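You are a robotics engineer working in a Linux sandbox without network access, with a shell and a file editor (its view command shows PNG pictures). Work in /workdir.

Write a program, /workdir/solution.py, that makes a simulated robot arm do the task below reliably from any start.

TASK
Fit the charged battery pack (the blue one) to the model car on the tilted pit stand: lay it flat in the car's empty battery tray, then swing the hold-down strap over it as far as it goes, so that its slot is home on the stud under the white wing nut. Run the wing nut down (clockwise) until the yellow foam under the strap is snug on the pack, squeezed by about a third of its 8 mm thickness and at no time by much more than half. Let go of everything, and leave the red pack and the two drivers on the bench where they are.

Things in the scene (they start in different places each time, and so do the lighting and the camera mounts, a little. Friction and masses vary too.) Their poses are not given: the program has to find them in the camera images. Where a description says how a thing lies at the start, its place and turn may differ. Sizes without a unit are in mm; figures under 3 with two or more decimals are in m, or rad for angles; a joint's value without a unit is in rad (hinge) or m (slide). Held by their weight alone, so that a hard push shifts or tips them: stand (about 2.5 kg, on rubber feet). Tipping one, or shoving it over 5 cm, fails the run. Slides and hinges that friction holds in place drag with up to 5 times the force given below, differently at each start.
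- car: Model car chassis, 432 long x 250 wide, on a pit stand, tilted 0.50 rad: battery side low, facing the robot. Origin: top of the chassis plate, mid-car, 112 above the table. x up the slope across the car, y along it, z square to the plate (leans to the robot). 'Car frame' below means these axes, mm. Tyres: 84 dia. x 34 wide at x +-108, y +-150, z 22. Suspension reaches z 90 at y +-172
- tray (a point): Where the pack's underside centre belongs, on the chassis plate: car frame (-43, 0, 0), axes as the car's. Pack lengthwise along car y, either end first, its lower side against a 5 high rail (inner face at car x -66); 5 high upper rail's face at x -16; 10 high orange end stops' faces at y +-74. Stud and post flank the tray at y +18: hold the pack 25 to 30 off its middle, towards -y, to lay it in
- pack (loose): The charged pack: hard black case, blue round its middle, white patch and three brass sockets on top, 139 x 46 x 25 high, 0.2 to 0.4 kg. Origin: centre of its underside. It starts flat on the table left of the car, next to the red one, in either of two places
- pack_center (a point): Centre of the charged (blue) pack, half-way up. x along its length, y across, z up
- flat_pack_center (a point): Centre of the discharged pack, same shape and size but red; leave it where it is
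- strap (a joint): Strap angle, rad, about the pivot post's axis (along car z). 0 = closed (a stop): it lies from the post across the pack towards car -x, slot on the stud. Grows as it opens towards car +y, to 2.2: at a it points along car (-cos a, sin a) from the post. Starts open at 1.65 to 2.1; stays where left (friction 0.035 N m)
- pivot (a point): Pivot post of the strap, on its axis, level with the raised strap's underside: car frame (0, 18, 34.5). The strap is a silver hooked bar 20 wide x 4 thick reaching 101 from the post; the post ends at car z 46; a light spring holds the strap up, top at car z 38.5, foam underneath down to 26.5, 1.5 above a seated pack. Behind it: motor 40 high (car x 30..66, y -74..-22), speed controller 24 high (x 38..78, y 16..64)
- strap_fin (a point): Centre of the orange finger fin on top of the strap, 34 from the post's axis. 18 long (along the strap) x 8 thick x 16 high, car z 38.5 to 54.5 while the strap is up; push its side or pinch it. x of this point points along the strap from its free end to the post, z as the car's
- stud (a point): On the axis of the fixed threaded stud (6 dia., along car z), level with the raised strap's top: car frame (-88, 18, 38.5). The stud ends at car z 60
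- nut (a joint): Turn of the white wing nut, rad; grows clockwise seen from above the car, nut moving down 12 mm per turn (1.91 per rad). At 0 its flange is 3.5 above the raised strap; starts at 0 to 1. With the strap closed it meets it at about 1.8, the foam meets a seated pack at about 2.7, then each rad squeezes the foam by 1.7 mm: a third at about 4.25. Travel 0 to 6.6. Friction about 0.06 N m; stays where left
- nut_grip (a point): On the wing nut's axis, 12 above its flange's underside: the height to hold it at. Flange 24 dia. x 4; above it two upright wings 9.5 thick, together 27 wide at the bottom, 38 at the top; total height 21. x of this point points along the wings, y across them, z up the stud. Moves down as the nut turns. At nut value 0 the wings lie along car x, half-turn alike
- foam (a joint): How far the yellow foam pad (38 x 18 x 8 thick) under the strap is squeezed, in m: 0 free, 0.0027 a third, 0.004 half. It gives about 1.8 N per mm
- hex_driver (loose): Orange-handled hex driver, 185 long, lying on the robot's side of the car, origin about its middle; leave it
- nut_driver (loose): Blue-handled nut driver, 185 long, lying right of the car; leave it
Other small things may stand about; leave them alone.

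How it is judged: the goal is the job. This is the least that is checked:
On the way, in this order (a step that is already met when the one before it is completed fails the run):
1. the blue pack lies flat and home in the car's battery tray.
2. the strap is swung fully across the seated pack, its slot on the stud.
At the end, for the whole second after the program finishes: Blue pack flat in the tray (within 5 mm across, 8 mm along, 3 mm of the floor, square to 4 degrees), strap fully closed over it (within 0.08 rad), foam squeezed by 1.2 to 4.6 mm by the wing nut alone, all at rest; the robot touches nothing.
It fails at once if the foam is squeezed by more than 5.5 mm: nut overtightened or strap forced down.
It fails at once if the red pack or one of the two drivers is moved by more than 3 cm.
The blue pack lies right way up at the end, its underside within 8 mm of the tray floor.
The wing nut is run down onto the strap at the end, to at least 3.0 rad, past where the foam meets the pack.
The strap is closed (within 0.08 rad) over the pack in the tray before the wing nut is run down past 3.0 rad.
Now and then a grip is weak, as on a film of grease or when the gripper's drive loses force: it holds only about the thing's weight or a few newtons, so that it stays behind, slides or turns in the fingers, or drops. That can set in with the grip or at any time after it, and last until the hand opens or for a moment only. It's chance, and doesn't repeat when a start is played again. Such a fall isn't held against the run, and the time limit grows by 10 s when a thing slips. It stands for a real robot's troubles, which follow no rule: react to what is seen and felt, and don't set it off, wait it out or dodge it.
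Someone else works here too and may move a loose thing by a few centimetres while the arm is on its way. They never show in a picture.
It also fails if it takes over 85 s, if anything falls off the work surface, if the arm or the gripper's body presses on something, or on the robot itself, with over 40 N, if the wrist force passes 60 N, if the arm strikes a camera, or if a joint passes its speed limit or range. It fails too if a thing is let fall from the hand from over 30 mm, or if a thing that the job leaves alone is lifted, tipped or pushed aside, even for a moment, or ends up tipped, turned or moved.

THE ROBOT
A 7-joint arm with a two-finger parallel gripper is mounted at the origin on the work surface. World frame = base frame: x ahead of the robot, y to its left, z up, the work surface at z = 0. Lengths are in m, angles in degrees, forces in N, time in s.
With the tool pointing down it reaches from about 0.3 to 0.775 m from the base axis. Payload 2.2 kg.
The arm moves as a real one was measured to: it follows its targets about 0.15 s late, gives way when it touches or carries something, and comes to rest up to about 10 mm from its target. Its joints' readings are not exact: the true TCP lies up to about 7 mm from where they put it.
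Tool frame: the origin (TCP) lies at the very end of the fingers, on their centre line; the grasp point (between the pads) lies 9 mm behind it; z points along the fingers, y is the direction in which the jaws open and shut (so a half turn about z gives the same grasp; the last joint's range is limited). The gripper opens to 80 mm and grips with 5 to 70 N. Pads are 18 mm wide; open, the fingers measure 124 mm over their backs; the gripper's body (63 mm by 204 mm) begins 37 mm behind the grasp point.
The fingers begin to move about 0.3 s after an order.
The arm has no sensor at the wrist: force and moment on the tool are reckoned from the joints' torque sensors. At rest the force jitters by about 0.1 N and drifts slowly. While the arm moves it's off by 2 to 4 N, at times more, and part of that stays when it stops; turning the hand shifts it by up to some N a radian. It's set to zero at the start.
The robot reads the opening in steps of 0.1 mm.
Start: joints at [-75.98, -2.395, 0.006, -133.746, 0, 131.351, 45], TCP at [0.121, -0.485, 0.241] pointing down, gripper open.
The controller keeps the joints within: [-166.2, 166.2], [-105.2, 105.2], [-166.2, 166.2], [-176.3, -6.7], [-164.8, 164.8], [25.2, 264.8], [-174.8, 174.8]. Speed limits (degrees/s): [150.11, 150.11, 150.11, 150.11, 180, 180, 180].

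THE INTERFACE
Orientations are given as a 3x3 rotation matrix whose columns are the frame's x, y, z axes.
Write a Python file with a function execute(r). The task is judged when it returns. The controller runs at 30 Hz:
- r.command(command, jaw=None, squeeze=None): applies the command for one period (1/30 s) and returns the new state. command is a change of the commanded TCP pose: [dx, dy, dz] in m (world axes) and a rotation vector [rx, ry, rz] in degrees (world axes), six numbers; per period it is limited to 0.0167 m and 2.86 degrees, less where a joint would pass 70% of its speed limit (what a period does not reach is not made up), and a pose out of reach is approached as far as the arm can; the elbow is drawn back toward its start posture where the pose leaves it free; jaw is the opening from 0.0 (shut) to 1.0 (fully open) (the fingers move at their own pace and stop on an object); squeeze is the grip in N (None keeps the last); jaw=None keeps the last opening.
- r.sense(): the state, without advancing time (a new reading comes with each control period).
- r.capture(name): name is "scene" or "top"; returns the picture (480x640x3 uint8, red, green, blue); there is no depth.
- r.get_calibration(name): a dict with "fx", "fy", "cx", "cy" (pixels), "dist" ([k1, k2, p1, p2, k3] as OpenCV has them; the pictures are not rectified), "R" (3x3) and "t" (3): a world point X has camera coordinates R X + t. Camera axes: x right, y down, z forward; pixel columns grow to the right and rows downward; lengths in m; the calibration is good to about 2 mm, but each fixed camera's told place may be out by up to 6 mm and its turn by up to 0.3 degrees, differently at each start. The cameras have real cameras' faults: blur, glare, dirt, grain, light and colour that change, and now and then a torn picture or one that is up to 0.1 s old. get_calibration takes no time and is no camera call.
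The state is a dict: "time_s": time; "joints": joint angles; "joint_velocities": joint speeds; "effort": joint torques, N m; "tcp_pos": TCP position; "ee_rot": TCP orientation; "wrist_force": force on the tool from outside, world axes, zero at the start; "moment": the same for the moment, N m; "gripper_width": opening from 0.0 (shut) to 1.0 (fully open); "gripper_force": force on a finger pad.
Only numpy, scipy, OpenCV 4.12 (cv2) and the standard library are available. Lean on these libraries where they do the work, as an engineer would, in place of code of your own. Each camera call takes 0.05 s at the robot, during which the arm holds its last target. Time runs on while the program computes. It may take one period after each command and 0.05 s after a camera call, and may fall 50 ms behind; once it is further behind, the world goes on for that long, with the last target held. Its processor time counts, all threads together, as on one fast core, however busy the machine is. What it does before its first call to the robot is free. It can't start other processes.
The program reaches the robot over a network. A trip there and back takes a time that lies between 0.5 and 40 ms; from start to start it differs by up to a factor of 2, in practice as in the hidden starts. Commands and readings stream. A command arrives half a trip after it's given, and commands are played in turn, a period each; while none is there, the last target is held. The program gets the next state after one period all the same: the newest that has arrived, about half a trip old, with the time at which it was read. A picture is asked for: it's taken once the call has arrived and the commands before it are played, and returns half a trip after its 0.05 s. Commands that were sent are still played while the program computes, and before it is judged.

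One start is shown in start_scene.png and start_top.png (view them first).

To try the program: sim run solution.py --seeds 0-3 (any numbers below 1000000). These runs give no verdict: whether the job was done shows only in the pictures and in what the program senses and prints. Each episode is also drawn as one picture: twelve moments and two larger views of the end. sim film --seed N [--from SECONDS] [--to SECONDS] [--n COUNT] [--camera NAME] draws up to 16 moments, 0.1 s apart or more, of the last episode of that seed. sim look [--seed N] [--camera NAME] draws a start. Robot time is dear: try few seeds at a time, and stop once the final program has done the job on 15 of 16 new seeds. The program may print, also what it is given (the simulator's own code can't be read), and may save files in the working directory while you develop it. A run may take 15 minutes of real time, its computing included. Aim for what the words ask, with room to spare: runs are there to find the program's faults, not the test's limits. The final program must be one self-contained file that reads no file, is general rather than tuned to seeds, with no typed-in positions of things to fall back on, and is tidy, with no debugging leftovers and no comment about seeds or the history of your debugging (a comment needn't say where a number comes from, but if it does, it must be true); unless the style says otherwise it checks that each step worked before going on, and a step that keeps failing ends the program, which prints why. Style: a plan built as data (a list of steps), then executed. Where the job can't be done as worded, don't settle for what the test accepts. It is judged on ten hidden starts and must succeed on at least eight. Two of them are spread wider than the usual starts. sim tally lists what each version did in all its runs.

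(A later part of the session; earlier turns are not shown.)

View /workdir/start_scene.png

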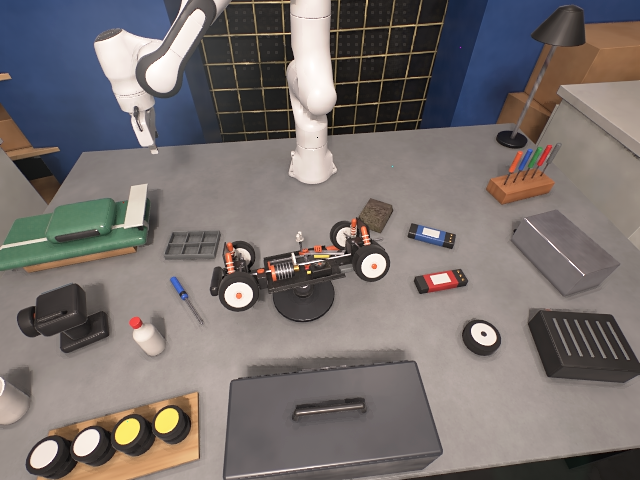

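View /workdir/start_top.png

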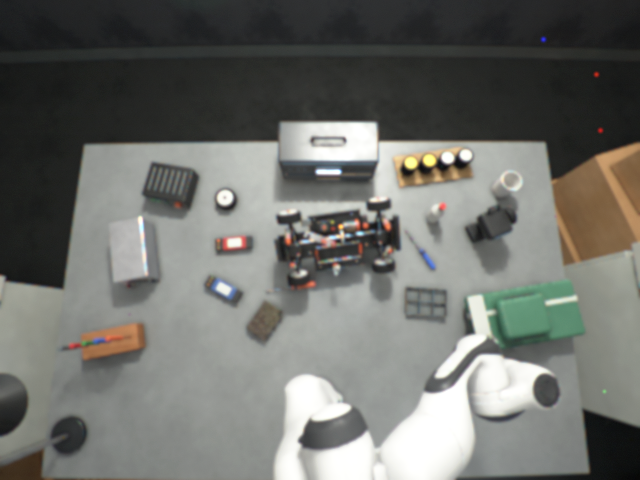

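```bash
cd /workdir; wc -l src/*; cat src/c_job.py
```

```bash
cd /workdir; cat src/b_arm.py; cat src/z_log.py go.sh
```

```bash
cd /workdir; cat src/a_vision.py
```

```text
  350 src/a_vision.py
  231 src/b_arm.py
  716 src/c_job.py
   19 src/z_log.py
 1316 total

# ---------------------------------------------------------------- the job

TIP_HALF_THICKNESS, TIP_HALF_WIDTH = 14.3, 9.0      # of the shut fingertips
PAD_CENTRE = 8.0                                    # behind the TCP; a held pack pivots about it
GRIP_OFFSET, PADS_HEIGHT = 30.0, 17.0               # the pads' centre from the pack's middle and above its underside
SQUARE_GRIP = 45.3                                  # the opening read with both pads flat on the pack
TRAVEL_HEIGHT = 255.0                               # above the bench: clears the whole car
WORK_HEIGHT = 74.0                                  # above the chassis plate: clears the nut and the fin
LEAST_CLEARANCE, AMPLE_CLEARANCE = 9.0, 18.0        # between the hand and the car
ALONG_TRAY = pointing_down(np.pi / 2)

# How the pack lies in the fingers: its middle and its underside from the pads' centre, how far its
# long end droops, and which end has the sockets (0: the long one, pi: the short one).
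Hold = namedtuple("Hold", "along height droop heading")
# The tool's pose on the pack, where it comes in from and how well that clears the car, which way along
# its x axis the long end points (1 or -1), the jaws' opening and the hold that should result.
Grasp = namedtuple("Grasp", "tool entry clearance facing opening hold")


def upright(pose):
    return Pose(pose.pos, pointing_down(pose.yaw))


def in_arm_plane(pose, tilt, share=1.0):
    """`pose` with the fingers turned, by `share` of the way, to lean `tilt` straight away from the base."""
    fingers = turn(pose.bearing * Z) @ [np.sin(tilt), 0, -np.cos(tilt)]
    return Pose(pose.pos, turn(share * np.cross(pose.rot[:, 2], fingers)) @ pose.rot)


def shoulder_angle(pose):
    """The second joint's angle with the TCP at `pose` and the hand at the car's tilt, in the arm's plane."""
    upper_arm, forearm, bend = 326.6, 392.8, 0.255
    out = np.linalg.norm(pose.pos[:2]) - TOOL_LENGTH * np.sin(CAR_TILT) - 88 * np.cos(CAR_TILT)
    up = pose.pos[2] + TOOL_LENGTH * np.cos(CAR_TILT) - 88 * np.sin(CAR_TILT) - 333
    span = np.hypot(out, up)
    return np.arctan2(out, up) - np.arccos((upper_arm ** 2 + span ** 2 - forearm ** 2) / (2 * upper_arm * span)) - bend


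def eased(pose):
    """`pose` without its sideways lean if the upper arm would stand upright there and whirl to supply it."""
    return in_arm_plane(pose, CAR_TILT, np.clip((0.12 - shoulder_angle(pose)) / 0.08, 0, 1))


class Job:
    """What is known of the scene, and the actions, checks and recoveries that the plan names."""

    def __init__(self, robot):
        self.arm = Arm(robot)
        self.seen_car = {}                  # the car's pose as each camera has it
        self.car = None                     # from here on, poses are as the arm's readings have them
        self.pack = self.red_pack = None
        self.grasp = self.strap = None
        self.hold = Hold(GRIP_OFFSET, -PADS_HEIGHT, 0.0, 0)
        self.leaning = False                # whether the hand is over the car, at the car's tilt
        self.nut = 0.5                      # the middle of its starting range; the jaws square it up

    def say(self, *a):
        print('%.1f' % self.arm.state["time_s"], *[np.round(np.array(x, float), 2).tolist() if not isinstance(x, str) else x for x in a])

    # ---- getting about

    def tcp_on_car(self):
        return self.car.to_local(self.arm.pose.pos)

    def sag(self):
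        """How far the long end of the pack in the hand, if any, hangs down."""
        return 0.0 if self.pack_gone() else (self.hold.along + PACK_HALF_LENGTH) * np.sin(max(self.hold.droop, 0))

    def raised(self, height):
        lift = max(height - self.car.to_local(self.arm.goal.pos)[2], 0)
        return self.arm.goal.shifted(lift * self.car.rot[:, 2])

    def rise_from_car(self, height=WORK_HEIGHT, speed=90.0):
        self.arm.move(eased(self.raised(height)), speed, turn_rate=0.4)

    def travel(self, goal, stop=None):
        """Go to above `goal` at a height that clears the car. True if `stop` ended it early."""
        arm = self.arm

        def above(pose):
            return upright(Pose(np.r_[pose.pos[:2], TRAVEL_HEIGHT + self.sag()], pose.rot))

        if self.leaning:
            arm.move(in_arm_plane(self.raised(WORK_HEIGHT), CAR_TILT), 100, turn_rate=0.3)
            arm.move(above(arm.goal), 140, turn_rate=0.75)
            self.leaning = False
        elif arm.goal.pos[2] < TRAVEL_HEIGHT - 30 and arm.move(above(arm.goal), stop=stop):
            return True
        return arm.move(above(goal), stop=stop)

    def lean_in(self, goal, stop=None):
        """Go to `goal` over the car, taking on the car's tilt if the hand is still upright.

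        The wrist straightens on the way. Passing that point with the hand leaning in the arm's
        own plane, and only then leaning it sideways, keeps the wrist from flipping over.
        """
        arm, goal = self.arm, eased(goal)
        if self.leaning:
            return arm.move(goal, 110, stop, 0.7)
        if self.travel(goal, stop):
            return True
        if shoulder_angle(goal) < 0.02:
            arm.centre_elbow()
        self.leaning = True
        return arm.move(in_arm_plane(goal.child(-8 * Z), 0.55), 140, stop, 0.7) or arm.move(goal, 100, stop, 0.4)

    def stand_aside(self):
        """Take the arm to the right of the car, out of both cameras' way."""
        start, bearing = self.arm.goal, self.car.bearing - 0.6
        self.travel(Pose(turn(bearing * Z) @ (480 * X), pointing_down(start.yaw + bearing - start.bearing)))

    # ---- the car

    def find_car(self):
        views = [self.arm.look(name) for name in CAMERAS]
        by_wheels = car_from_wheels(views[0])
        by_colour = car_from_orange_parts(views[1], by_wheels)
        self.seen_car = {"scene": car_pose(*by_wheels), "top": car_pose(*by_colour)}
        self.car = car_pose(*(by_wheels + by_colour) / 2)
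        self.see_strap(views, 1.45, 2.25)
        self.say('car', by_wheels, by_colour - by_wheels)

    def see_strap(self, views, least, most):
        angles = np.arange(least, most, 0.015)
        evidence = np.mean([strap_evidence(view, self.seen_car[view.name], angles) for view in views], axis=0)
        self.say('strap', angles[evidence.argmax()], evidence.max())
        if evidence.max() < 0.2:
            raise StepFailed("the strap's fin is not to be seen")
        self.strap = angles[evidence.argmax()]

    def look_at_car(self):
        """A scene picture; if it shows that the stand has shifted, the car's poses follow."""
        view, before = self.arm.look("scene"), self.seen_car["scene"]
        shift = car_pose(*car_from_wheels(view, [*before.pos[:2], before.yaw], (42, 42, 0.24))).within(before)
        if np.linalg.norm(shift.to_world(STUD) - STUD) > 1.5:
            self.say('SHIFTED', shift.pos, shift.yaw)
            self.car = self.car.child(*shift)
            self.seen_car = {name: car.child(*shift) for name, car in self.seen_car.items()}
        return view

    def touch(self, start, direction, reach):
        """Creep from `start` along `direction` until a pad touches; where that is, all in the car's frame."""
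        arm = self.arm
        arm.move(self.car.child(start, ALONG_TRAY), 80)
        arm.settle(1.3, 0.7)
        if arm.touching():
            arm.wait(0.5)
        if arm.touching() or not arm.creep(self.car.rot @ direction, reach, arm.touching):
            raise StepFailed("the tray was not felt where it was seen")
        arm.tick()
        self.say('touch', self.tcp_on_car())
        return self.tcp_on_car()

    def feel_rail(self, y, floor):
        """The x at which the fingertips meet the lower rail's face, not its top edge or the floor."""
        x, aim = -39, floor + 2.0
        for _ in range(3):
            rail, _, z = self.touch([x, y, aim], -X, 28)
            if 0.6 < z - floor < 4.1:
                return rail
            x, aim = min(rail + 8, -36), aim + 0.6 * (floor + 2.4 - z)
        raise StepFailed("the fingertips keep missing the lower rail")

    def feel_tray(self):
        """Touch the tray's floor, an end stop and the lower rail with the shut fingers."""
        self.arm.set_jaws(0, 30)
        self.lean_in(self.car.child([-39, -48, WORK_HEIGHT - 8], ALONG_TRAY))
        floor = self.touch([-39, -48, 15], -Z, 35)[2]
        end = self.touch([-39, -50, floor + 4], -Y, 35)[1]
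        rail = self.feel_rail(end + 6, floor)
        offset = np.array([rail - LOWER_RAIL_X - TIP_HALF_THICKNESS, end + END_STOP_Y - TIP_HALF_WIDTH, floor])
        self.say('offset', offset, self.arm.state['joints'].round())
        self.car = self.car.child(offset)
        self.arm.move(self.car.child([-46, -56, 10], ALONG_TRAY), 100)

    # ---- taking the pack

    def spot_pack(self, centre, reach):
        """Look for the two packs on the bench. True if the blue one is seen."""
        views = [self.arm.look(name) for name in CAMERAS]
        for view in views:
            view.hide([self.seen_car[view.name].to_world(solid) for solid in CAR_SOLIDS])
        benches = {name: flat_pose(*(car.pos - self.car.pos)[:2], 0) for name, car in self.seen_car.items()}
        fits = flat_pack_fits(views, benches, centre, reach)
        self.say('pack', str(list(fits)), [np.r_[f.values, f[1:]] for f in fits.values()])
        if not fits:
            return False
        places = np.array([fit.values for fit in fits.values()])
        weights = np.array([fit.visible ** 4 * (2 if name == "scene" else 1) for name, fit in fits.items()])
        weights *= (np.abs(places - places[weights.argmax()]) < [15, 15, 0.12]).all(1)
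        self.pack = flat_pose(*np.average(places, 0, weights)).shifted((self.car.pos[2] - CAR_HEIGHT) * Z)
        if len(fits) == len(views) or self.red_pack is None:
            self.red_pack = flat_pose(*search_for_pack(views, benches, self.pack.pos[:2], (200, 200), hue=-1))
        return True

    def find_pack(self):
        if not self.spot_pack(*WITHIN_REACH):
            raise StepFailed("the blue pack is not to be seen on the bench")

    def way_in(self, tool, opening):
        """(clearance to the car, entry point) of the way down to `tool`: straight if it is clear, else aslant."""
        car = self.car.to_world(np.vstack(CAR_SOLIDS))
        car = car[np.argsort(np.linalg.norm((car - tool.pos)[:, :2], axis=1))[:450]]
        ways = [(-np.inf, tool.to_world(-150 * Z))]
        for slant in (0, 50, 100):
            entry = tool.to_world(-150 * Z) + slant * np.sign(self.car.to_local(tool.pos)[1]) * self.car.rot[:, 1]
            if in_reach(Pose(entry, tool.rot)) and ways[-1][0] < AMPLE_CLEARANCE:
                places = [tool.pos, *np.linspace(tool.to_world(-32 * Z), entry, 4), entry + 90 * Z]
                ways.append((min(hand_clearance(Pose(place, tool.rot), opening, car) for place in places), entry))
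        return max(ways, key=lambda way: way[0])

    def best_grasp(self, pack):
        """The grasp that best clears the car and the red pack and suits the wrist."""
        red = self.red_pack.to_world(PACK_FOOTPRINT)
        options = []
        for heading, along in product((0, np.pi), GRIP_OFFSET + np.array([0, 9, 18])):
            pads = pack.child(np.zeros(3), turn(heading * Z)).child([-along, 0, PADS_HEIGHT])
            beside, across, _ = np.abs(pads.to_local(red)).T
            room = 2 * (across[beside < 22].min(initial=100) - TIP_HALF_THICKNESS - 12)
            tools = {facing: pads.child(-PAD_CENTRE * Z, pointing_down(np.arccos(facing))) for facing in (1, -1)}
            clearance, entry = self.way_in(tools[1], FULL_OPENING)
            cost = 0.8 * max(AMPLE_CLEARANCE - clearance, 0) + 0.3 * max(62 - room, 0) + 0.3 * (along - GRIP_OFFSET)
            for facing, tool in tools.items():
                _, twist, wrist = self.arm.turns_to(tool)
                hold = Hold(along, -PADS_HEIGHT - 1, 0.0, heading)
                options.append((cost + 0.6 * abs(twist) + 3 * (facing < 0) + 100 * (abs(wrist) > 2.7),
                                Grasp(tool, entry, clearance, facing, np.clip(room, 60, 78), hold)))
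        return min(options, key=lambda option: option[0])[1]

    def best_push(self):
        """(start pose, entry point, stroke) of the least sideways push that makes room to grip the pack."""
        red = KDTree(self.red_pack.to_world(PACK_FOOTPRINT)[:, :2])
        for distance, side in product(range(20, 141, 20), (1, -1)):
            ahead = self.pack.child(np.zeros(3), turn(side * np.pi / 2 * Z))
            moved = self.pack.shifted(distance * ahead.rot[:, 0])
            swept = np.linspace(self.pack.to_world(PACK_FOOTPRINT), moved.to_world(PACK_FOOTPRINT), 4)[1:, :, :2]
            if red.query(swept)[0].min() < 14 or self.best_grasp(moved).clearance < AMPLE_CLEARANCE:
                continue
            for lean in (0, 0.3, 0.6):
                standoff = PACK_HALF_WIDTH + TIP_HALF_WIDTH + 20 * lean + 10
                tool = ahead.child([-standoff, 0, 10], turn(lean * Y) @ pointing_down(0))
                tool = min((tool, tool.child(np.zeros(3), turn(np.pi * Z))), key=lambda pose: abs(self.arm.turns_to(pose)[2]))
                clearance, entry = self.way_in(tool, 0)
                if clearance > LEAST_CLEARANCE:
                    self.say('push', distance, side, lean, clearance)
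                    return tool, entry, (distance + 10) * ahead.rot[:, 0]
        return None

    def go_to_entry(self, entry):
        arm = self.arm
        distance = np.linalg.norm(entry.pos - arm.goal.pos)
        if distance > 45 or np.linalg.norm(turn_between(arm.goal.rot, entry.rot)) > 0.4:
            self.travel(entry)
        elif distance < 10:
            return
        arm.move(entry)

    def push_pack_clear(self, tool, entry, stroke):
        arm = self.arm
        arm.set_jaws(0, 30)
        self.go_to_entry(Pose(entry, tool.rot))
        self.descend(tool)
        arm.move(tool.shifted(stroke), 60, arm.resists(stroke / np.linalg.norm(stroke), 12))
        arm.wait(0.2)
        arm.move(arm.goal.shifted(-6 * stroke / np.linalg.norm(stroke) - 30 * tool.rot[:, 2]), 120)
        arm.move(Pose(entry + stroke, tool.rot))

    def look_again_for_pack(self):
        """Find the pack from where the hand is, or else with the arm swung out of the cameras' way."""
        arm = self.arm
        arm.settle(2.5, 0.3)
        if not self.spot_pack(self.pack.pos[:2], (90, 90)):
            self.travel(Pose(turn(-0.6 * Z) @ arm.goal.pos, turn(-0.6 * Z) @ arm.goal.rot))
            arm.settle(2.5, 0.3)
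            self.find_pack()

    def approach_pack(self):
        """Hover over the pack and look again, as someone may have moved it; push it clear if the car crowds it."""
        for leg in range(4):
            self.grasp = grasp = self.best_grasp(self.pack)
            self.say('grasp', grasp.facing, grasp.opening, grasp.clearance, grasp.hold, (grasp.entry - grasp.tool.pos).round())
< truncated lines 288-409 >
...Failed("the pack does not lie well in the fingers")

    # ---- laying it in

    def lower_pack(self, x, y):
        """Lower the pack at (x, y) until it rests. The underside's height then, and how early it first touched.

        A drooping end lands first; the hand swings down round it, and the pack levels itself between the pads.
        """
        arm, car, hand = self.arm, self.car, self.over_tray()
        along, height, droop, _ = self.hold
        if abs(height - self.grasp.hold.height) < 4:
            height = (height + self.grasp.hold.height) / 2
        underside, down, sag = np.array([along, 0, height]), -car.rot[:, 2], self.sag()
        long_end = along + PACK_HALF_LENGTH

        def holding_at(z):
            slope = np.arcsin(np.clip(z, 0, sag) / long_end)
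            shortening = long_end * (1 - np.cos(slope)) - height * np.sin(slope)
            return hand.shifted(car.to_world([x, y + 0.8 * shortening, z]) - self.pads(hand).to_world(underside))

        def level():
            return car.to_local(self.pads(arm.pose).to_world(underside))[2]

        def landed():
            if not felt():
                untouched.append(level())
            return resists() or self.pack_gone()

        top, untouched = 15 + sag, [0.0]
        felt = resists = arm.resists(down, 9)
        if not arm.move(holding_at(top), 55, landed, 0.4):
            arm.settle(1.0, 1.2)
            felt, resists = arm.resists(down, 2.5), arm.resists(down, 7.5)
            if sag > 9:
                arm.set_jaws(0, 25)
                resists = arm.resists(down, 10)
            arm.follow(lambda share: holding_at(top - share * (top + 12)), (top + 12) / (15 + 0.2 * sag), landed, ramp=0.05)
            arm.set_jaws(0, 70)
        if self.pack_gone():
            raise StepFailed("the pack slipped out of the fingers over the tray")
        self.hold = self.hold._replace(droop=min(droop, max(level() - 5, 0) / long_end))
        self.say('landed', x, y, level(), untouched[-1], sag, self.tcp_on_car(), arm.state['joints'].round())
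        return level(), (untouched[-1] - level() - sag if sag < 9 else 0.0)

    def lay_pack(self):
        """Put the pack on the tray's floor, trying a little to the side if it lands on a rail or an end stop."""
        arm = self.arm
        x, y, other_xs, other_ys = -40.0, 0.0, cycle([-43.5, -36.5]), cycle([4, -4])
        for _ in range(4):
            rest, early = self.lower_pack(x, y)
            if 7.5 < rest < 13:                 # on an end stop
                y = next(other_ys)
            elif 1.5 < rest < 13 and early > 5:     # the long end is on its stop and has pivoted up
                y -= 4
            elif rest > 3:                      # on a rail, the nut or the post
                x = next(other_xs)
            else:
                return
            arm.move(arm.goal.shifted(10 * self.car.rot[:, 2]), 40)
            arm.wait(0.3)
        raise StepFailed("the pack keeps coming to rest above the tray's floor")

    def release_pack(self):
        """Let go, and with the upper finger push the pack square against the lower rail."""
        arm, car, opening = self.arm, self.car, 54
        arm.work_jaws(opening)
        _, y, z = self.tcp_on_car()
        home = TRAY_X + PACK_HALF_WIDTH - opening / 2
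        arm.move(Pose(car.to_world([home + 4, y, max(z, 8.5)]), arm.goal.rot), 40)
        arm.creep(-car.rot[:, 0], 14, lambda: arm.pad_force > 1.5 or self.tcp_on_car()[0] < home - 4, 12)
        self.say('squared', self.tcp_on_car() - [home, 0, 0], arm.pad_force)
        arm.move(Pose(car.to_world([TRAY_X, y, z + 6]), arm.goal.rot), 60)
        self.rise_from_car(speed=70)

    def check_pack_seated(self):
        view, car = self.look_at_car(), self.seen_car["scene"]
        strap = strap_frame(self.strap).to_world(grid([-12, 102], [-11, 11], [25, 40]))
        fin = strap_frame(self.strap).to_world(grid([23, 45], [-5, 5], [38, 56]))
        view.hide([car.to_world(solid) for solid in (strap, fin, *BEHIND_TRAY)])
        fit = pitched_pack_fit(view, car.child(TRAY_X * X, turn(np.pi / 2 * Z)), self.hold.heading, [0, 0, 0])
        self.say('seated', fit.values, fit[1:])
        if fit.match < 0.3 or fit.blueness < 0.08 or (np.abs(fit.values) > [12, 4.5, 0.07]).any():
            raise StepFailed("the pack is not seen flat in the tray")

    # ---- getting the pack back

    def put_pack_back(self):
        """Set the pack down where it came from; a hanging end lands first and the hand swings down round it."""
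        arm, reach = self.arm, PACK_HALF_LENGTH + self.hold.along
        spot = Pose(np.r_[self.grasp.entry[:2], self.grasp.tool.pos[2]], self.grasp.tool.rot)
        self.travel(spot)
        arm.move(spot.shifted((self.sag() + 45) * Z), 200)
        arm.wait(0.3)
        arm.creep(-Z, reach + 50, arm.resists(-Z, 6), 40)
        start = arm.goal
        slope = np.arcsin(np.clip((start.pos[2] - spot.pos[2]) / reach, 0, 1))
        long_end = self.pads(start).rot[:, 0]

        def swing(share):
            now = slope * (1 - share)
            return start.shifted(reach * ((np.cos(slope) - np.cos(now)) * long_end + (np.sin(now) - np.sin(slope)) * Z))

        if slope > 0.05:
            arm.set_jaws(0, 25)
            arm.wait(0.3)
            arm.follow(swing, 0.5 + 2 * slope, arm.resists(-Z, 10))
        arm.work_jaws(62)
        arm.move(arm.goal.shifted(150 * Z), 200)

    def retake_from_tray(self):
        """Find the pack where it lies askew on the tray and grip it again."""
        views = [self.arm.look("top")]
        fits = flat_pack_fits(views, self.seen_car, (TRAY_X, 0), (40, 70))
        x, y, yaw = fits["top"].values if fits else search_for_pack(views, self.seen_car, (TRAY_X, 0), (40, 70))
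        skew = wrap(2 * yaw - np.pi) / 2
        self.say('retake', len(fits), x, y, skew)
        if not fits or abs(x - TRAY_X) > 20 or abs(y) > 45 or abs(skew) > 0.4:
            raise StepFailed("the blue pack is not lying right way up on the bench or on the tray")
        along = GRIP_OFFSET + np.clip(y, 0, 22)
        tool = self.car.child(*flat_pose(x, y, skew).child([0, -along, PADS_HEIGHT - PAD_CENTRE + 5], ALONG_TRAY))
        hold = Hold(along, -PADS_HEIGHT - 1, 0.0, 0 if np.sin(yaw) > 0 else np.pi)
        self.grasp, self.hold = self.grasp._replace(facing=1, hold=hold), hold
        self.arm.set_jaws(66)
        self.lean_in(tool.child(-60 * Z))
        self.close_on_pack(tool)
        self.rise_from_car(speed=60)

    def regain_pack(self):
        """Find out where the pack has got to; the name of the step to go on from."""
        arm = self.arm
        if not self.pack_gone():
            self.put_pack_back()
        else:
            arm.work_jaws(max(arm.opening, 60))
            if self.leaning:
                self.rise_from_car()
            elif arm.goal.pos[2] < 150:
                arm.move(Pose(np.r_[arm.goal.pos[:2], 160], arm.goal.rot), 200)
        arm.wait(0.3)
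        if self.spot_pack(*WITHIN_REACH):
            return "approach the pack"
        with suppress(StepFailed):
            self.check_pack_seated()
            return "close the strap"
        self.stand_aside()
        arm.wait(0.3)
        if self.spot_pack(*WITHIN_REACH):
            return "approach the pack"
        self.retake_from_tray()
        return "carry the pack over the tray"

    # ---- the strap

    def behind_fin(self, angle, height, gap=0.0):
        """The hand's pose with its shut fingertips `gap` from the fin's open side."""
        reach = TIP_HALF_THICKNESS * abs(np.sin(angle)) + TIP_HALF_WIDTH * abs(np.cos(angle))
        place = strap_frame(angle).to_world([FIN_RADIUS + 1, -(FIN_THICKNESS / 2 + reach + gap), height])
        return self.car.child(place, ALONG_TRAY)

    def close_strap(self):
        """Push the fin round until the strap stops, rising a little so as not to drag the foam onto the pack."""
        arm, start, closing = self.arm, self.strap, -self.car.rot[:, 1]
        arm.set_jaws(0, 30)
        self.lean_in(self.behind_fin(start, WORK_HEIGHT - 4, 8))
        arm.settle(3, 0.6)
        if arm.move(self.behind_fin(start, 44, 8), 50, arm.touching):
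            self.strap = min(start + 0.25, 2.2)
            raise StepFailed("the fingers came down on the strap")
        calm = np.mean(arm.forces, axis=0)

        def swing(share):
            return self.behind_fin(start * (1 - share), 44 + 2 * share, max(8 - 40 * share, 3))

        jammed = arm.follow(swing, 0.6 + start / 0.8, lambda: np.linalg.norm(arm.force - calm) > 14, ramp=0.15)
        self.say('swung', self.tcp_on_car(), (arm.force - calm) @ self.car.rot)
        harder = arm.resists(closing, 3.5)

        def to_go():
            return (self.behind_fin(0, 46).pos - arm.pose.pos) @ closing

        def at_stop():              # a few newtons more would slide the stand
            return to_go() < -0.5 or (to_go() < 1.2 and harder()) or (calm - arm.force) @ closing > 10

        if not jammed:
            arm.creep(closing, 20, at_stop, 10)
            arm.rebase()
        short = to_go()
        self.strap = min(np.arange(0, 2.2, 0.03), key=lambda angle: np.linalg.norm(self.behind_fin(angle, 45).pos - arm.pose.pos))
        self.say('pushed', self.tcp_on_car(), short, (arm.force - calm) @ self.car.rot, arm.state['joints'].round())
        arm.move(self.behind_fin(self.strap, 47, 9), 40)
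        self.rise_from_car()
        if short > 2.2:
            raise StepFailed("the strap stopped short of the stud")

    def check_strap_closed(self):
        """The fin must show where it stands when closed; orange things behind the car may show beside it."""
        angles = np.arange(-0.06, 0.45, 0.02)
        evidence = strap_evidence(self.look_at_car(), self.seen_car["scene"], angles)
        self.say('closed', evidence[angles < 0.05].max(), evidence.max())
        if evidence[angles < 0.05].max() < max(0.2, 0.65 * evidence.max()):
            raise StepFailed("the strap is not seen closed")

    def find_strap_again(self):
        """If the fin is not where the fingers left off, look for it all round."""
        self.rise_from_car()
        view = self.look_at_car()
        if strap_evidence(view, self.seen_car["scene"], self.strap + np.arange(-0.15, 0.15, 0.03)).max() < 0.25:
            self.see_strap([view], 0, 2.25)

    # ---- the wing nut

    def at_nut(self, angle, flip, height=None):
        height = height or NUT_FLANGE_Z + 7.5 - NUT_LEAD * angle
        return self.car.child(STUD + height * Z, pointing_down(flip - angle))

    def jaw_angle(self, near):
        """The nut angle that the jaws stand at: of those a half turn apart, the one nearest `near`."""
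        return near + wrap(2 * (-self.arm.pose.within(self.car).yaw - near)) / 2

    def turn_nut(self):
        """Grip the wings and turn them towards NUT_SNUG as far as the wrist and the grip allow."""
        arm, start = self.arm, self.nut
        flip = min((0, np.pi), key=lambda flip: abs(arm.turns_to(self.at_nut(start, flip))[2] + 1.25))
        arm.set_jaws(44)
        self.lean_in(self.at_nut(start, flip, WORK_HEIGHT))
        arm.settle(3, 0.6)
        if arm.move(self.at_nut(start, flip), 50, arm.touching):
            raise StepFailed("the fingers came down on the wing nut")
        arm.settle()
        arm.work_jaws(0, 60)
        self.say('nut', arm.opening, arm.pad_force, self.tcp_on_car(), self.jaw_angle(start), arm.state['joints'].round())

        def grip_lost():
            return abs(arm.opening - WING_THICKNESS - 1) > 3.5

        if grip_lost():
            raise StepFailed("the jaws did not close flat on the wings")
        centring = arm.pose.pos - self.at_nut(start, flip).pos

        def screw(share):
            self.nut = self.jaw_angle(self.nut)
            return self.at_nut(start + share * (NUT_SNUG - start), flip).shifted(centring)

        arm.follow(screw, 0.5 + abs(NUT_SNUG - start) / 0.8, lambda: grip_lost() or arm.wrist > 2.7, firm=0, ramp=0.15)
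        arm.wait(0.3, firm=0)
        self.nut = self.jaw_angle(self.nut)
        self.say('turned', arm.opening, arm.pad_force, self.tcp_on_car(), self.nut, arm.state['joints'].round())
        if grip_lost():
            self.nut -= np.clip((arm.opening - WING_THICKNESS) / (2 * TIP_HALF_WIDTH), 0, 0.8)
            raise StepFailed("the wings turned in the jaws")

    def release_nut(self):
        self.arm.work_jaws(44)
        self.rise_from_car()

    def run_nut_down(self):
        self.turn_nut()
        self.release_nut()

    def check_nut_snug(self):
        if abs(self.nut - NUT_SNUG) > 0.2:
            raise StepFailed(f"the wing nut stands at {self.nut:.2f} rad")

    def withdraw(self):
        self.rise_from_car(WORK_HEIGHT + 25)
        self.arm.wait(0.3)


# ---------------------------------------------------------------- the plan

# `action` and then each of `checks` may raise StepFailed. `recover` then puts things right and may
# name the step to go on from; otherwise the same step is tried again, `tries` times in all.
Step = namedtuple("Step", "name action checks recover tries", defaults=((), None, 3))

PLAN = [
    Step("find the car", Job.find_car),
    Step("find the pack", Job.find_pack),
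    Step("feel the tray", Job.feel_tray, recover=Job.rise_from_car),
    Step("approach the pack", Job.approach_pack, recover=Job.regain_pack),
    Step("grip the pack", Job.grip_pack, recover=Job.regain_pack),
    Step("lift the pack", Job.lift_pack, [Job.check_pack_level], Job.regain_pack),
    Step("carry the pack over the tray", Job.carry_pack, [Job.check_hold], Job.regain_pack),
    Step("lay the pack in the tray", Job.lay_pack, recover=Job.regain_pack),
    Step("let go of the pack", Job.release_pack, [Job.check_pack_seated], Job.regain_pack),
    Step("close the strap", Job.close_strap, [Job.check_strap_closed], Job.find_strap_again),
    Step("run the nut down", Job.run_nut_down, [Job.check_nut_snug], Job.release_nut, tries=4),
    Step("withdraw", Job.withdraw, [Job.check_strap_closed, Job.check_pack_seated], tries=2),
]


def execute(r):
    job, failures, index = Job(r), Counter(), 0
    names = [step.name for step in PLAN]
    while index < len(PLAN):
        step = PLAN[index]
        try:
            for part in (step.action, *step.checks):
                part(job)
            index += 1
        except StepFailed as failure:
            failures[step.name] += 1
            print(f"'{step.name}' failed: {failure}")
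            if failures[step.name] == step.tries:
                print(f"Stopping: '{step.name}' failed {step.tries} times.")
                return
            try:
                resume = step.recover and step.recover(job)
            except StepFailed as reason:
                print(f"Stopping: {reason}.")
                return
            index = names.index(resume or step.name)
    print(f"Done: pack seated, strap closed, wing nut at {job.nut:.2f} rad.")
```

```text

# ---------------------------------------------------------------- the arm

PERIOD = 1 / 30
FULL_OPENING = 80.0
GAIN_P, GAIN_I, GAIN_F, ERROR_CLIP = np.repeat(     # each for position and for orientation
    [[0.25, 0.0], [1.4, 0.7], [0.55, 0.3], [6.0, 0.05]], 3, axis=1)
JOINT_FRICTION = np.array([0.8, 1.3, 0.8, 0.75, 0.55, 0.6, 0.25])                  # N m
JOINT_STIFFNESS = np.diag([40.0, 30, 50, 25, 35, 25, 10])                          # N m / rad
TOOL_STIFFNESS = np.diag([700.0, 700, 700, 12, 12, 12])                            # N / m, N m / rad
JOINT_STEP = 0.6 * PERIOD * np.radians([150, 150, 150, 150, 180, 180, 180])
LINKS = [(0, 333, 0), (0, 0, -1), (0, 316, 1), (82.5, 0, 1), (-82.5, 384, -1), (0, 0, 1), (88, 0, 1)]
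TOOL_LENGTH = 219.4
FROM_SI = np.repeat([1000.0, 1.0], 3)


def joint_motion(jacobian, motion, damping):
    return jacobian.T @ np.linalg.solve(jacobian @ jacobian.T + damping ** 2 * np.eye(6), motion / FROM_SI)


def gap(start, goal):
    """The shift and the rotation vector from one pose to another."""
    return np.r_[goal.pos - start.pos, turn_between(start.rot, goal.rot)]


def hand_clearance(tool, opening, points):
    """How far the nearest of `points` is from the fingers, the hand's body and the wrist; negative if inside."""
    x, y, z = tool.to_local(points).T
    x, y = np.abs(x), np.abs(y)
    beyond = np.array([[x - 11, y - opening / 2 - 22, np.abs(z + 23) - 23],
                       [x - np.interp(-z, [46, 112], [22, 32]), y - 102, np.abs(z + 79) - 33],
                       [np.hypot(x, y) - 50, z + 112, -z - 330]])
    return (np.linalg.norm(np.maximum(beyond, 0), axis=1) + np.minimum(beyond.max(1), 0)).min()


def in_reach(tool):
    """Whether the arm gets to the pose with its elbow still well bent."""
    wrist = tool.to_world(-TOOL_LENGTH * Z)
    return np.hypot(np.linalg.norm(wrist[:2]) - 88, wrist[2] - 333) < 675


class Arm:
    """Moves the TCP along smooth paths, trimming out the arm's friction and sag as it goes."""

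    def __init__(self, robot):
        self.robot = robot
        self.state = robot.sense()
        self.goal = self.sent = self.expected = self.pose
        self.in_transit = deque([self.goal] * 3, maxlen=3)
        self.trim, self.error = np.zeros(6), np.zeros(6)
        self.excess = 1.0
        self.forces = deque([self.force] * 6, maxlen=6)
        self.jaw, self.squeeze = 1.0, 20.0

    @property
    def pose(self):
        return Pose(1000 * np.asarray(self.state["tcp_pos"]), np.asarray(self.state["ee_rot"]))

    @property
    def force(self):
        return np.asarray(self.state["wrist_force"])

    @property
    def wrist(self):
        return np.radians(self.state["joints"][6])

    @property
    def pad_force(self):
        return self.state["gripper_force"]

    @property
    def opening(self):
        return FULL_OPENING * self.state["gripper_width"]

    def touching(self):
        return self.pad_force > 0.3

    def links(self, ahead=0.0):
        """The links' poses now, or as they will be `ahead` seconds on."""
        angles = np.asarray(self.state["joints"]) + ahead * np.asarray(self.state["joint_velocities"])
        link, links = Pose(np.zeros(3), np.eye(3)), []
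        for (a, d, quarter), angle in zip(LINKS, np.radians(angles)):
            link = link.child(a * X, turn(quarter * np.pi / 2 * X)).child(d * Z, turn(angle * Z))
            links.append(link)
        return links

    def jacobian(self, ahead=0.0):
        origins, axes = np.array([(link.pos, link.rot[:, 2]) for link in self.links(ahead)]).transpose(1, 0, 2)
        return np.c_[np.cross(axes, origins[-1] + TOOL_LENGTH * axes[-1] - origins) / 1000, axes].T

    @staticmethod
    def against_friction(jacobian, motion):
        """The lead of the command that offsets the joints' friction for the wanted `motion`."""
        torque = JOINT_FRICTION * np.tanh(joint_motion(jacobian, motion, 0.1) / 0.003)
        stiffness = jacobian.T @ TOOL_STIFFNESS @ jacobian + JOINT_STIFFNESS
        return FROM_SI * (jacobian @ np.linalg.solve(stiffness, torque))

    def tick(self, goal=None, firm=1.0):
        """One control period. `firm` scales the feedback: 0 leaves the arm compliant."""
        self.goal = goal or self.goal
        self.in_transit.append(self.goal)
        late, was, now = self.in_transit[0], self.expected, self.pose
        self.expected = Pose(was.pos + 0.25 * (late.pos - was.pos), turn(0.25 * turn_between(was.rot, late.rot)) @ was.rot)
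        behind = firm * gap(now, self.expected)
        error = np.clip(behind, -ERROR_CLIP, ERROR_CLIP)
        pace, jacobian = gap(self.in_transit[-2], self.goal), self.jacobian(0.15)
        trust = 1 / (1 + (6 * np.linalg.norm(pace / ERROR_CLIP)) ** 2)      # at speed the error is mostly lag
        usual = ERROR_CLIP + 3 * np.repeat([np.linalg.norm(pace[:3]), np.linalg.norm(pace[3:])], 3)
        dropped = behind - np.clip(behind, -usual, usual)                   # commands lost near a singularity
        self.trim += PERIOD * (GAIN_I * trust * error + 2.5 * dropped)
        self.error += 0.25 * (trust * error - self.error)
        lead = self.trim + GAIN_P * self.error + self.against_friction(jacobian, 4 * pace + GAIN_F * self.error)
        change = gap(self.sent, Pose(self.goal.pos + lead[:3], turn(lead[3:]) @ self.goal.rot))
        # The controller drops what exceeds its limits, so keep within them and send the rest later.
        self.excess = max(1, np.linalg.norm(change[:3]) / 16.5, np.linalg.norm(change[3:]) / 0.0495,
                          *np.abs(joint_motion(jacobian, change, 0.015)) / JOINT_STEP)
        step, twist = np.split(change / self.excess, 2)
        self.sent = Pose(self.sent.pos + step, turn(twist) @ self.sent.rot)
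        self.state = self.robot.command(np.r_[step / 1000, np.degrees(twist)], jaw=self.jaw, squeeze=self.squeeze)
        self.forces.append(self.force)

    def wait(self, duration, firm=1.0):
        for _ in range(round(duration / PERIOD)):
            self.tick(firm=firm)

    def follow(self, path, duration, stop=None, firm=1.0, ramp=0.33):
        """Run along path(0..1), easing in and out. True if `stop` ended it early."""
        count = max(int(duration / PERIOD), 2)
        phase = (np.arange(count) + 0.5) / count
        speed = np.sin(np.minimum(np.minimum(phase, 1 - phase) / ramp, 1) * np.pi / 2) ** 2
        shares, done = np.r_[0, np.cumsum(speed) / speed.sum()], 0.0
        while done < count:
            done += np.clip(2 / self.excess, 0.25, 1)
            self.tick(path(np.interp(done, np.arange(count + 1), shares)), firm)
            if stop and stop():
                self.rebase()
                return True
        return False

    def turns_to(self, goal):
        """The lean and the twist that take the hand to `goal`, and the last joint's angle there.

        The twist goes the way round that keeps that joint in its range.
        """
        start = self.goal
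        axis = np.cross(start.rot[:, 2], goal.rot[:, 2])
        lean = axis / np.sinc(np.arcsin(np.linalg.norm(axis)) / np.pi)
        left = (turn(lean) @ start.rot).T @ goal.rot
        untwisted = self.wrist + goal.bearing - start.bearing
        wrist = wrap(untwisted + np.arctan2(left[1, 0], left[0, 0]))
        return lean, wrist - untwisted, wrist

    def move(self, goal, speed=300.0, stop=None, turn_rate=0.95):
        """Go straight to `goal`. True if `stop` ended the move early."""
        start = self.goal
        lean, twist, _ = self.turns_to(goal)
        shift = goal.pos - start.pos
        duration = 0.3 + max(np.linalg.norm(shift) / speed, np.linalg.norm([*lean, twist]) / turn_rate)

        def path(share):
            return Pose(start.pos + share * shift, turn(share * lean) @ start.rot @ turn(share * twist * Z))

        return self.follow(path, duration, stop)

    def settle(self, within=1.2, patience=0.9):
        calm = 0
        for _ in range(round(patience / PERIOD)):
            self.tick()
            calm = calm + 1 if np.linalg.norm(self.pose.pos - self.goal.pos) < within else 0
            if calm == 3:
                break

    def centre_elbow(self, patience=2.2):
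        """Give the controller time to draw the elbow back into the arm's plane."""
        for _ in range(round(patience / PERIOD)):
            if abs(self.state["joints"][2]) < 12:
                break
            self.tick()

    def rebase(self):
        """Take the place where the TCP has been stopped as the goal."""
        self.goal = self.expected = Pose(self.pose.pos, self.goal.rot)
        self.in_transit.extend([self.goal] * 3)
        self.error[:3] = 0

    def creep(self, direction, distance, stop, speed=15.0):
        """Advance at an even pace until `stop`. True if it came within `distance`."""
        start = self.goal
        return self.follow(lambda s: start.shifted(s * distance * direction), distance / speed, stop, ramp=0.05)

    def resists(self, direction, limit):
        """A test of whether the force against `direction` has grown by `limit` from now."""
        before = np.mean(self.forces, axis=0)
        return lambda: (before - (self.forces[-1] + self.forces[-2]) / 2) @ direction > limit

    def set_jaws(self, opening, squeeze=None):
        self.jaw, self.squeeze = opening / FULL_OPENING, squeeze or self.squeeze

    def work_jaws(self, opening, squeeze=None):
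        """Order an opening and wait, compliant, until the fingers have stopped."""
        self.set_jaws(opening, squeeze)
        self.wait(0.35, firm=0)
        recent = deque(maxlen=6)
        for _ in range(75):
            self.tick(firm=0)
            recent.append(self.opening)
            if len(recent) == recent.maxlen and np.ptp(recent) < 0.15:
                break
        self.rebase()

    def solids(self):
        """The fingers, the hand and the arm's links as convex point clouds in the world."""
        tool, half = self.pose, self.opening / 2
        solids = [tool.to_world(np.vstack([grid([-10, 10], [side * half, side * (half + 9)], [1]),
                                           grid([-12, 12], [side * half, side * (half + 24)], [-46])]))
                  for side in (-1, 1)]
        solids.append(tool.to_world(np.vstack([grid([-19, 19], [-102, 102], [-46]),
                                               grid([-32, 32], [-102, 102], [-112])])))
        links = self.links()
        joints, link = [link.pos for link in links], links[-1]
        ball = grid(*[[-1, -0.4, 0.4, 1]] * 3)
        ball /= np.linalg.norm(ball, axis=1, keepdims=True)
        limbs = [(joints[0], joints[2], 75), (joints[3], joints[4], 65), (joints[4], joints[6], 55),
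                 (link.to_world(-40 * Z), link.to_world(80 * Z), 50)]
        return solids + [np.vstack([a + radius * ball, b + radius * ball]) for a, b, radius in limbs]

    def look(self, name):
        view = View(name, self.robot.get_calibration(name), [self.robot.capture(name) for _ in range(3)])
        view.hide(self.solids())
        return view


import pickle as _pk
_execute = execute
class _Spy:
    def __init__(s, r): s.r=r; s.log=[]; s.pics=[]
    def command(s, c, jaw=None, squeeze=None):
        st=s.r.command(c, jaw=jaw, squeeze=squeeze); s.log.append((np.array(c),jaw,st)); return st
    def sense(s): return s.r.sense()
    def get_calibration(s,n): return s.r.get_calibration(n)
    def capture(s,n):
        im=s.r.capture(n); s.pics.append((n,s.r.sense(),im)); return im
def execute(r):
    s=_Spy(r); cal={n:r.get_calibration(n) for n in CAMERAS}; s0=r.sense()
    try: _execute(s)
    finally:
        k='%d'%(abs(cal['top']['t'][0])*1e7); print('key',k)
        for i in range(0,len(s.pics)-2,3):
            a,b,c=[p[2] for p in s.pics[i:i+3]];m=np.maximum(np.minimum(a,b),np.minimum(np.maximum(a,b),c));s.pics[i:i+3]=[(p[0],p[1],m) for p in s.pics[i:i+3]]
        _pk.dump(dict(cal=cal,log=s.log,pics=s.pics,s0=s0),open('data/g_%s.pkl'%k,'wb'))
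#!/bin/bash
# go.sh seeds files...
S=$1; shift; cat "$@" src/z_log.py > dev.py
python3 lint.py dev.py || exit
sim run dev.py --seeds $S > out.txt 2>&1
awk '/^seed/{s=$2;gsub(":","",s)} / key /{system("mv data/g_"$2".pkl data/r"s".pkl")}' out.txt
grep -v " key " out.txt
```

```text
"""Fit the blue battery pack to the model car, close the strap and run the wing nut down.

The cameras find the car and the pack to about a centimetre; touching the tray then ties
the car's frame to the arm's own readings. The job is the list PLAN at the end of the file.
Lengths are in mm, angles in rad, forces in N and times in s.
"""
from collections import Counter, deque, namedtuple
from contextlib import suppress
from itertools import cycle, product

import cv2
import numpy as np
from scipy.ndimage import map_coordinates
from scipy.optimize import least_squares
from scipy.spatial import KDTree
from scipy.spatial.transform import Rotation

# The car, in its own frame.
CAR_TILT, CAR_HEIGHT = 0.5, 112.0
TRAY_X, LOWER_RAIL_X, END_STOP_Y = -43.0, -66.0, 74.0
POST = np.array([0.0, 18.0, 0.0])
STUD = np.array([-88.0, 18.0, 0.0])
FIN_RADIUS, FIN_THICKNESS = 34.0, 8.0
NUT_FLANGE_Z, NUT_LEAD, NUT_SNUG, WING_THICKNESS = 42.0, 1.91, 4.25, 9.5
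WHEEL_DISC_RADIUS = 29.2
ORANGE_PARTS = np.array([                  # end stops, motor mount, cap, dampers, fan
    [-39, 77, 9], [-39, -77, 9], [51, -73, 35], [45.5, -98, 32], [40, 161.5, 76],
    [40, -162.5, 78], [-38, 161.5, 80], [-37, -161, 85], [59, 39, 27.5]])

# The pack, in its own frame, with the sockets towards +x.
PACK_HALF_LENGTH, PACK_HALF_WIDTH, PACK_HEIGHT = 69.5, 23.0, 25.0
BAND, PATCH, SOCKETS = (-47.3, 38.3), (-30.0, 21.0), (53.0, 61.0)
PATCH_HALF_WIDTH = 15.3

DBG=[]
X, Y, Z = np.eye(3)
CAMERAS = ("scene", "top")
WITHIN_REACH = (510, 130), (290, 450)       # middle and half size of the bench area that is searched


class StepFailed(Exception):
    """A step did not work; the message says why."""


# ---------------------------------------------------------------- geometry

def turn(rotvec):
    return cv2.Rodrigues(np.asarray(rotvec, float))[0]


def turn_between(start, goal):
    """Rotation vector, in world axes, that takes one orientation to the other."""
    return Rotation.from_matrix(goal @ start.T).as_rotvec()


def wrap(angle):
    return (angle + np.pi) % (2 * np.pi) - np.pi


def grid(*axes):
    return np.stack(np.meshgrid(*axes, indexing="ij"), -1).reshape(-1, len(axes)).astype(float)


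class Pose(namedtuple("Pose", "pos rot")):
    def to_world(self, points):
        return np.asarray(points, float) @ self.rot.T + self.pos

    def to_local(self, points):
        return (np.asarray(points, float) - self.pos) @ self.rot

    def child(self, pos, rot=np.eye(3)):
        return Pose(self.to_world(pos), self.rot @ rot)

    def shifted(self, offset):
        return Pose(self.pos + offset, self.rot)

    @property
    def yaw(self):
        return np.arctan2(self.rot[1, 0], self.rot[0, 0])

    @property
    def bearing(self):
        return np.arctan2(self.pos[1], self.pos[0])

    def within(self, frame):
        return Pose(frame.to_local(self.pos), frame.rot.T @ self.rot)


def car_pose(x, y, yaw):
    return Pose(np.array([x, y, CAR_HEIGHT]), turn(yaw * Z) @ turn(-CAR_TILT * Y))


def flat_pose(x, y, yaw):
    return Pose(np.array([x, y, 0.0]), turn(yaw * Z))


def pointing_down(yaw):
    """Tool orientation with the fingers along -z and the tool's x axis at `yaw`."""
    return turn(yaw * Z) @ np.diag([1.0, -1.0, -1.0])


def wheel_circles(radii, x=125.0, count=32):
    """Circles round both axles in the plane car x = `x`, indexed [axle, angle, radius]."""
    angle = np.linspace(0, 2 * np.pi, count, endpoint=False)[:, None]
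    axle = np.array([-150.0, 150.0])[:, None, None]
    return np.stack(np.broadcast_arrays(x, axle + radii * np.cos(angle), 22 + radii * np.sin(angle)), -1)


def car_solids():
    """The car as convex point clouds: tyres, plate, spine with bumpers, suspension."""
    solids = [grid(np.linspace(-100, 100, 11), np.linspace(-90, 90, 10), [-4, 12]),
              grid(np.linspace(-55, 55, 9), np.linspace(-216, 216, 28), [-4, 22])]
    for side, axle in product((-1, 1), (0, 1)):
        solids.append(np.vstack([wheel_circles(42.0, side * x)[axle, :, 0] for x in (91, 108, 125)]))
    return solids + [grid(np.linspace(-55, 55, 8), [end * 140, end * 175], [10, 50, 90]) for end in (-1, 1)]


CAR_SOLIDS = car_solids()
BEHIND_TRAY = [grid([-8, 34], [-15, -5], [0, 42]),          # spur gear
               grid([-10, 10], [7, 29], [0, 48]),           # pivot post
               grid([10, 18], [-120, 120], [-10, 22]),      # drive shaft
               grid([30, 66], [-80, -20], [0, 40])]         # motor
PACK_FOOTPRINT = grid(np.linspace(-1, 1, 29) * PACK_HALF_LENGTH, np.linspace(-1, 1, 7) * PACK_HALF_WIDTH, [0])


# ---------------------------------------------------------------- vision

class View:
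    """A picture, the median of a few frames, with its camera's calibration."""

    def __init__(self, name, calibration, frames):
        self.name, self.cal = name, calibration
        self.blur = 0.7 if name == "scene" else 1.5
        self.eye = -1000 * calibration["R"].T @ calibration["t"]
        a, b, c = frames
        image = np.maximum(np.minimum(a, b), np.minimum(np.maximum(a, b), c)).astype(np.float32)
        bench = self.project(grid(np.linspace(200, 700, 12), np.linspace(-300, 500, 16), [0]))
        u, v = np.clip(bench, 0, [639, 479]).astype(int).T
        self.image = image / np.maximum(np.median(image[v, u], axis=0), 1)   # the grey bench reads 1
        self.hidden = np.zeros(image.shape[:2], np.uint8)

    def project(self, points):
        cal = self.cal
        ray = (points - self.eye) @ cal["R"].T
        xy = ray[..., :2] / ray[..., 2:]
        r2 = (xy * xy).sum(-1, keepdims=True)
        radial = 1 + r2 * (cal["dist"][0] + r2 * cal["dist"][1])
        return xy * radial * [cal["fx"], cal["fy"]] + [cal["cx"], cal["cy"]]

    def sample(self, plane, points):
        pixels = self.project(points)
        return map_coordinates(plane, [pixels[..., 1], pixels[..., 0]], order=1, mode="nearest")

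    def paint(self, mask, solid):
        outline = cv2.convexHull(self.project(solid).reshape(-1, 2).round().astype(np.int32))
        return cv2.fillConvexPoly(mask, outline, 1)

    def hide(self, solids):
        """Leave the pixels that these convex solids cover out of the fits."""
        for solid in solids:
            self.paint(self.hidden, solid)

    def feature(self, weights, sigma):
        """A weighted sum of red, green and blue, cut off at zero and smoothed."""
        return cv2.GaussianBlur(np.maximum(cv2.transform(self.image, np.float32([weights])), 0), (0, 0), sigma)


def car_from_wheels(view, middle=(590, -50, 0), reach=(210, 300, 0.7)):
    """(x, y, yaw) of the car, within `reach` of `middle`, from the two white wheel discs that face the scene camera."""
    xs, ys, yaws = (np.arange(m - r, m + r, step) for m, r, step in zip(middle, reach, (7, 7, 0.04)))
    light, orange = np.log(view.feature([0, 0.5, 0.5], 1.2) + 0.07), view.feature([1, -1, 0], 1.5)
    rings, hubs = wheel_circles(np.array([21.0, 36.0]), count=10), wheel_circles(np.array([0.0, 19.0]), count=1)
    places = grid(xs, ys, [0])
    best = []
    for yaw in yaws:
        score = 0
        for plane, points in ((light, rings), (orange, hubs)):
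            seen = view.sample(plane, car_pose(0, 0, yaw).to_world(points) + places[:, None, None, None])
            step = seen[..., 0] - seen[..., 1]
            score = score + (step / (np.abs(step) + 0.12)).mean(2).min(1)
        best.append((score.max(), *places[score.argmax(), :2], yaw))
    score, *place = max(best)
    DBG.append(score)
    if score < 0.6:
        raise StepFailed("the car's wheels are not to be seen")
    return fit_wheel_rims(view, place)


def fit_wheel_rims(view, place):
    grey = view.feature([1, 1, 1], 0.7)
    radii = np.arange(20, 39, 0.5)
    for _ in range(4):
        car = car_pose(*place)
        fall = np.maximum(-np.gradient(view.sample(grey, car.to_world(wheel_circles(radii))), axis=-1), 1e-4) ** 4
        rim = (fall * radii).sum(-1, keepdims=True) / fall.sum(-1, keepdims=True)
        edge = view.project(car.to_world(wheel_circles(rim)))
        outward = view.project(car.to_world(wheel_circles(rim + 1))) - edge
        outward /= np.linalg.norm(outward, axis=-1, keepdims=True)

        def miss(trial):
            drawn = view.project(car_pose(*trial).to_world(wheel_circles(WHEEL_DISC_RADIUS)))
            return ((drawn - edge) * outward).sum(-1).ravel()

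        place = least_squares(miss, place, loss="soft_l1", f_scale=0.3, x_scale=[1, 1, 0.01]).x
    return place


def car_from_orange_parts(view, guess):
    """(x, y, yaw) of the car as the top camera has it, searched close to `guess`."""
    orange = np.sqrt(view.feature([1, -1, 0], 1.5))
    shifts = grid(np.arange(-20, 20, 0.5), np.arange(-20, 20, 0.5), [0])
    score = view.sample(orange, car_pose(*guess).to_world(ORANGE_PARTS) + shifts[:, None]).mean(1)
    return guess + shifts[score.argmax()]


def pack_faces(eye):
    """The evenly coloured rectangles of the pack that show from `eye`, in the pack's frame."""
    end, flank = np.sign(eye[:2]) * [PACK_HALF_LENGTH, PACK_HALF_WIDTH]
    whole, h, w = (-PACK_HALF_LENGTH, PACK_HALF_LENGTH), PACK_HEIGHT, PACK_HALF_WIDTH

    def top(a, b, half):
        return [[a, -half, h], [b, -half, h], [b, half, h], [a, half, h]]

    def side(a, b):
        return [[a, flank, 0], [b, flank, 0], [b, flank, h], [a, flank, h]]

    return np.array([top(*whole, w), top(*BAND, w), top(*PATCH, PATCH_HALF_WIDTH), top(*SOCKETS, 17),
                     side(*whole), side(*BAND), [[end, -w, 0], [end, w, 0], [end, w, h], [end, -w, h]]])


def coverage(quads, pixels, blur):
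    """How far each pixel lies within each blurred quadrilateral, 0 to 1."""
    edge = np.roll(quads, -1, axis=1) - quads
    inward = edge[..., ::-1] * [-1, 1] / (np.linalg.norm(edge, axis=-1, keepdims=True) + 1e-9)
    inward *= np.sign((inward * (quads.mean(1, keepdims=True) - quads)).sum(-1, keepdims=True))
    depth = inward @ pixels.T - (inward * quads).sum(-1, keepdims=True)
    step = 0.5 * np.tanh(depth * (0.85 / blur))
    return ((step[:, 0] + step[:, 2]) * (step[:, 1] + step[:, 3])).T


PackFit = namedtuple("PackFit", "values match visible blueness")


def fit_pack(view, pose_of, start):
    """Adjust the two lengths and the angle given to `pose_of` until a drawing of the pack matches the picture.

    The colours of the faces are fitted too, which makes the match independent of the light.
    """
    values, scale = np.array(start, float), np.array([1, 1, 0.02])
    margin = 2 * round(2.2 * view.blur) + 1
    for _ in range(2):
        pose = pose_of(*values)
        faces = pack_faces(pose.to_local(view.eye))
        around = cv2.dilate(view.paint(np.zeros_like(view.hidden), pose.to_world(faces)), np.ones((margin, margin), np.uint8))
        v, u = np.nonzero(around > view.hidden)
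        if len(u) < 120:
            return PackFit(values, 0.0, 0.0, 0.0)
        pixels, (red, green, blue) = np.c_[u, v].astype(float), view.image[v, u].astype(float).T
        seen = np.c_[np.tanh(0.6 * (red + green)), 1.7 * np.clip((blue - red) / (blue + red + 0.3), -0.05, 0.35)]

        def miss(change):
            quads = view.project(pose_of(*(values + change * scale)).to_world(faces))
            basis = np.c_[coverage(quads, pixels, view.blur), np.ones(len(pixels))]
            colours = np.linalg.solve(basis.T @ basis + 0.05 * np.eye(basis.shape[1]), basis.T @ seen)
            return (basis @ colours - seen).ravel()

        fit = least_squares(miss, np.zeros(len(values)), x_scale=3.0, loss="soft_l1", f_scale=0.1, ftol=5e-4, max_nfev=15)
        values = values + fit.x * scale
    band = view.paint(np.zeros_like(view.hidden), pose_of(*values).to_world(faces[[1, 5]])) > view.hidden
    red, _, blue = view.image[band].T
    blueness = np.percentile((blue - red) / (blue + red + 0.1), 75) if len(red) else 0.0
    return PackFit(values, 1 - fit.fun @ fit.fun / (seen.var(0).sum() * len(seen) + 1e-9), len(u) / around.sum(), blueness)


def search_for_pack(views, grounds, centre, reach, hue=1):
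    """Rough (x, y, yaw) of the most pack-like thing near `centre`; hue 1 is blue, -1 red.

    `grounds` holds, for each camera, the frame on whose xy plane the pack lies.
    """
    cell, half = 5.0, 16
    xs, ys = (np.arange(c - r - half * cell, c + r + half * cell, cell) for c, r in zip(centre, reach))
    plane = grid(xs, ys, [PACK_HEIGHT]).reshape(len(xs), len(ys), 3)
    maps = []
    for view in views:
        pixels = view.project(grounds[view.name].to_world(plane)).astype(np.float32)
        flat = np.log(cv2.remap(view.image, pixels, None, cv2.INTER_LINEAR) + 0.1)
        shown = 1 - cv2.remap(view.hidden, pixels, None, cv2.INTER_NEAREST)
        maps.append((flat[..., 1].copy(), shown * np.clip(hue * (flat[..., 2] - flat[..., 0]), 0, 0.4)))
    offsets = cell * grid(*[np.arange(-half, half + 1)] * 2, [0]).reshape(2 * half + 1, -1, 3)
    best = []
    for yaw in np.arange(0, np.pi, np.pi / 18):
        along, across, _ = np.abs(offsets @ turn(yaw * Z)).transpose(2, 0, 1)
        patch = (along < 25) & (across < PATCH_HALF_WIDTH)
        case = (along < PACK_HALF_LENGTH) & (across < PACK_HALF_WIDTH) & ~patch
        band = case & (along < 43)
        rim = (along < PACK_HALF_LENGTH + 10) & (across < PACK_HALF_WIDTH + 15) & ~case & ~patch
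        patch, case, band, rim = (np.float32(part / part.sum()) for part in (patch, case, band, rim))
        score = 0
        for light, colour in maps:
            contrast = np.maximum(cv2.matchTemplate(light, 0.6 * patch + 0.4 * rim - case, cv2.TM_CCORR), 0)
            tint = np.maximum(cv2.matchTemplate(colour, band - 0.6 * patch - 0.4 * rim, cv2.TM_CCORR), 0)
            score = score + np.sqrt(contrast) * tint
        i, j = np.unravel_index(score.argmax(), score.shape)
        best.append((score[i, j], xs[i + half], ys[j + half], yaw))
    return np.array(max(best)[1:])


def is_blue_pack(fit):
    return fit.match > 0.5 and fit.visible > 0.45 and fit.blueness > 0.025


def flat_pack_fits(views, grounds, centre, reach):
    """Fits of the blue pack lying flat near `centre`, for each camera that sees it."""
    x, y, yaw = search_for_pack(views, grounds, centre, reach)

    def fit(view, heading):
        return fit_pack(view, lambda *place: grounds[view.name].child(*flat_pose(*place)), [x, y, heading])

    ways = [{view.name: fit(view, heading) for view in views} for heading in (yaw, yaw - np.pi)]
    seeing = [view.name for view in views if any(is_blue_pack(way[view.name]) for way in ways)]
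    way = max(ways, key=lambda fits: sum(fits[name].match for name in seeing))
    return {name: way[name] for name in seeing if is_blue_pack(way[name])}


def pitched_pack_fit(view, frame, heading, start):
    """Fit (along, height, pitch) of a pack that lies along the x axis of `frame`, turned about its y axis."""
    def pose_of(along, height, pitch):
        return frame.child(np.zeros(3), turn(pitch * Y)).child([along, 0, height], turn(heading * Z))

    return fit_pack(view, pose_of, start)


def strap_frame(angle):
    """The strap in the car's frame: origin under the post, x along the strap to its free end."""
    return Pose(POST, turn((np.pi - angle) * Z))


def strap_evidence(view, car, angles):
    """For each angle, how well the orange fin and the yellow foam show where it would put them."""
    fin = grid(FIN_RADIUS + np.array([-6, 0, 6]), [-2, 2], [46, 51])
    foam = grid(np.linspace(30, 58, 5), [-9], [30])
    orange, yellow = view.feature([1, -1, 0], 0.8), view.feature([0, 1, -1], 0.8)

    def shows(colour, part):
        points = car.to_world([strap_frame(angle).to_world(part) for angle in angles])
        return view.sample(colour * (1 - view.hidden), points).mean(1)

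    full = np.percentile(view.sample(orange, car.to_world(ORANGE_PARTS)), 70) + 0.02
    return (shows(orange, fin) + (shows(yellow, foam) if view.name == "scene" else 0)) / full
```

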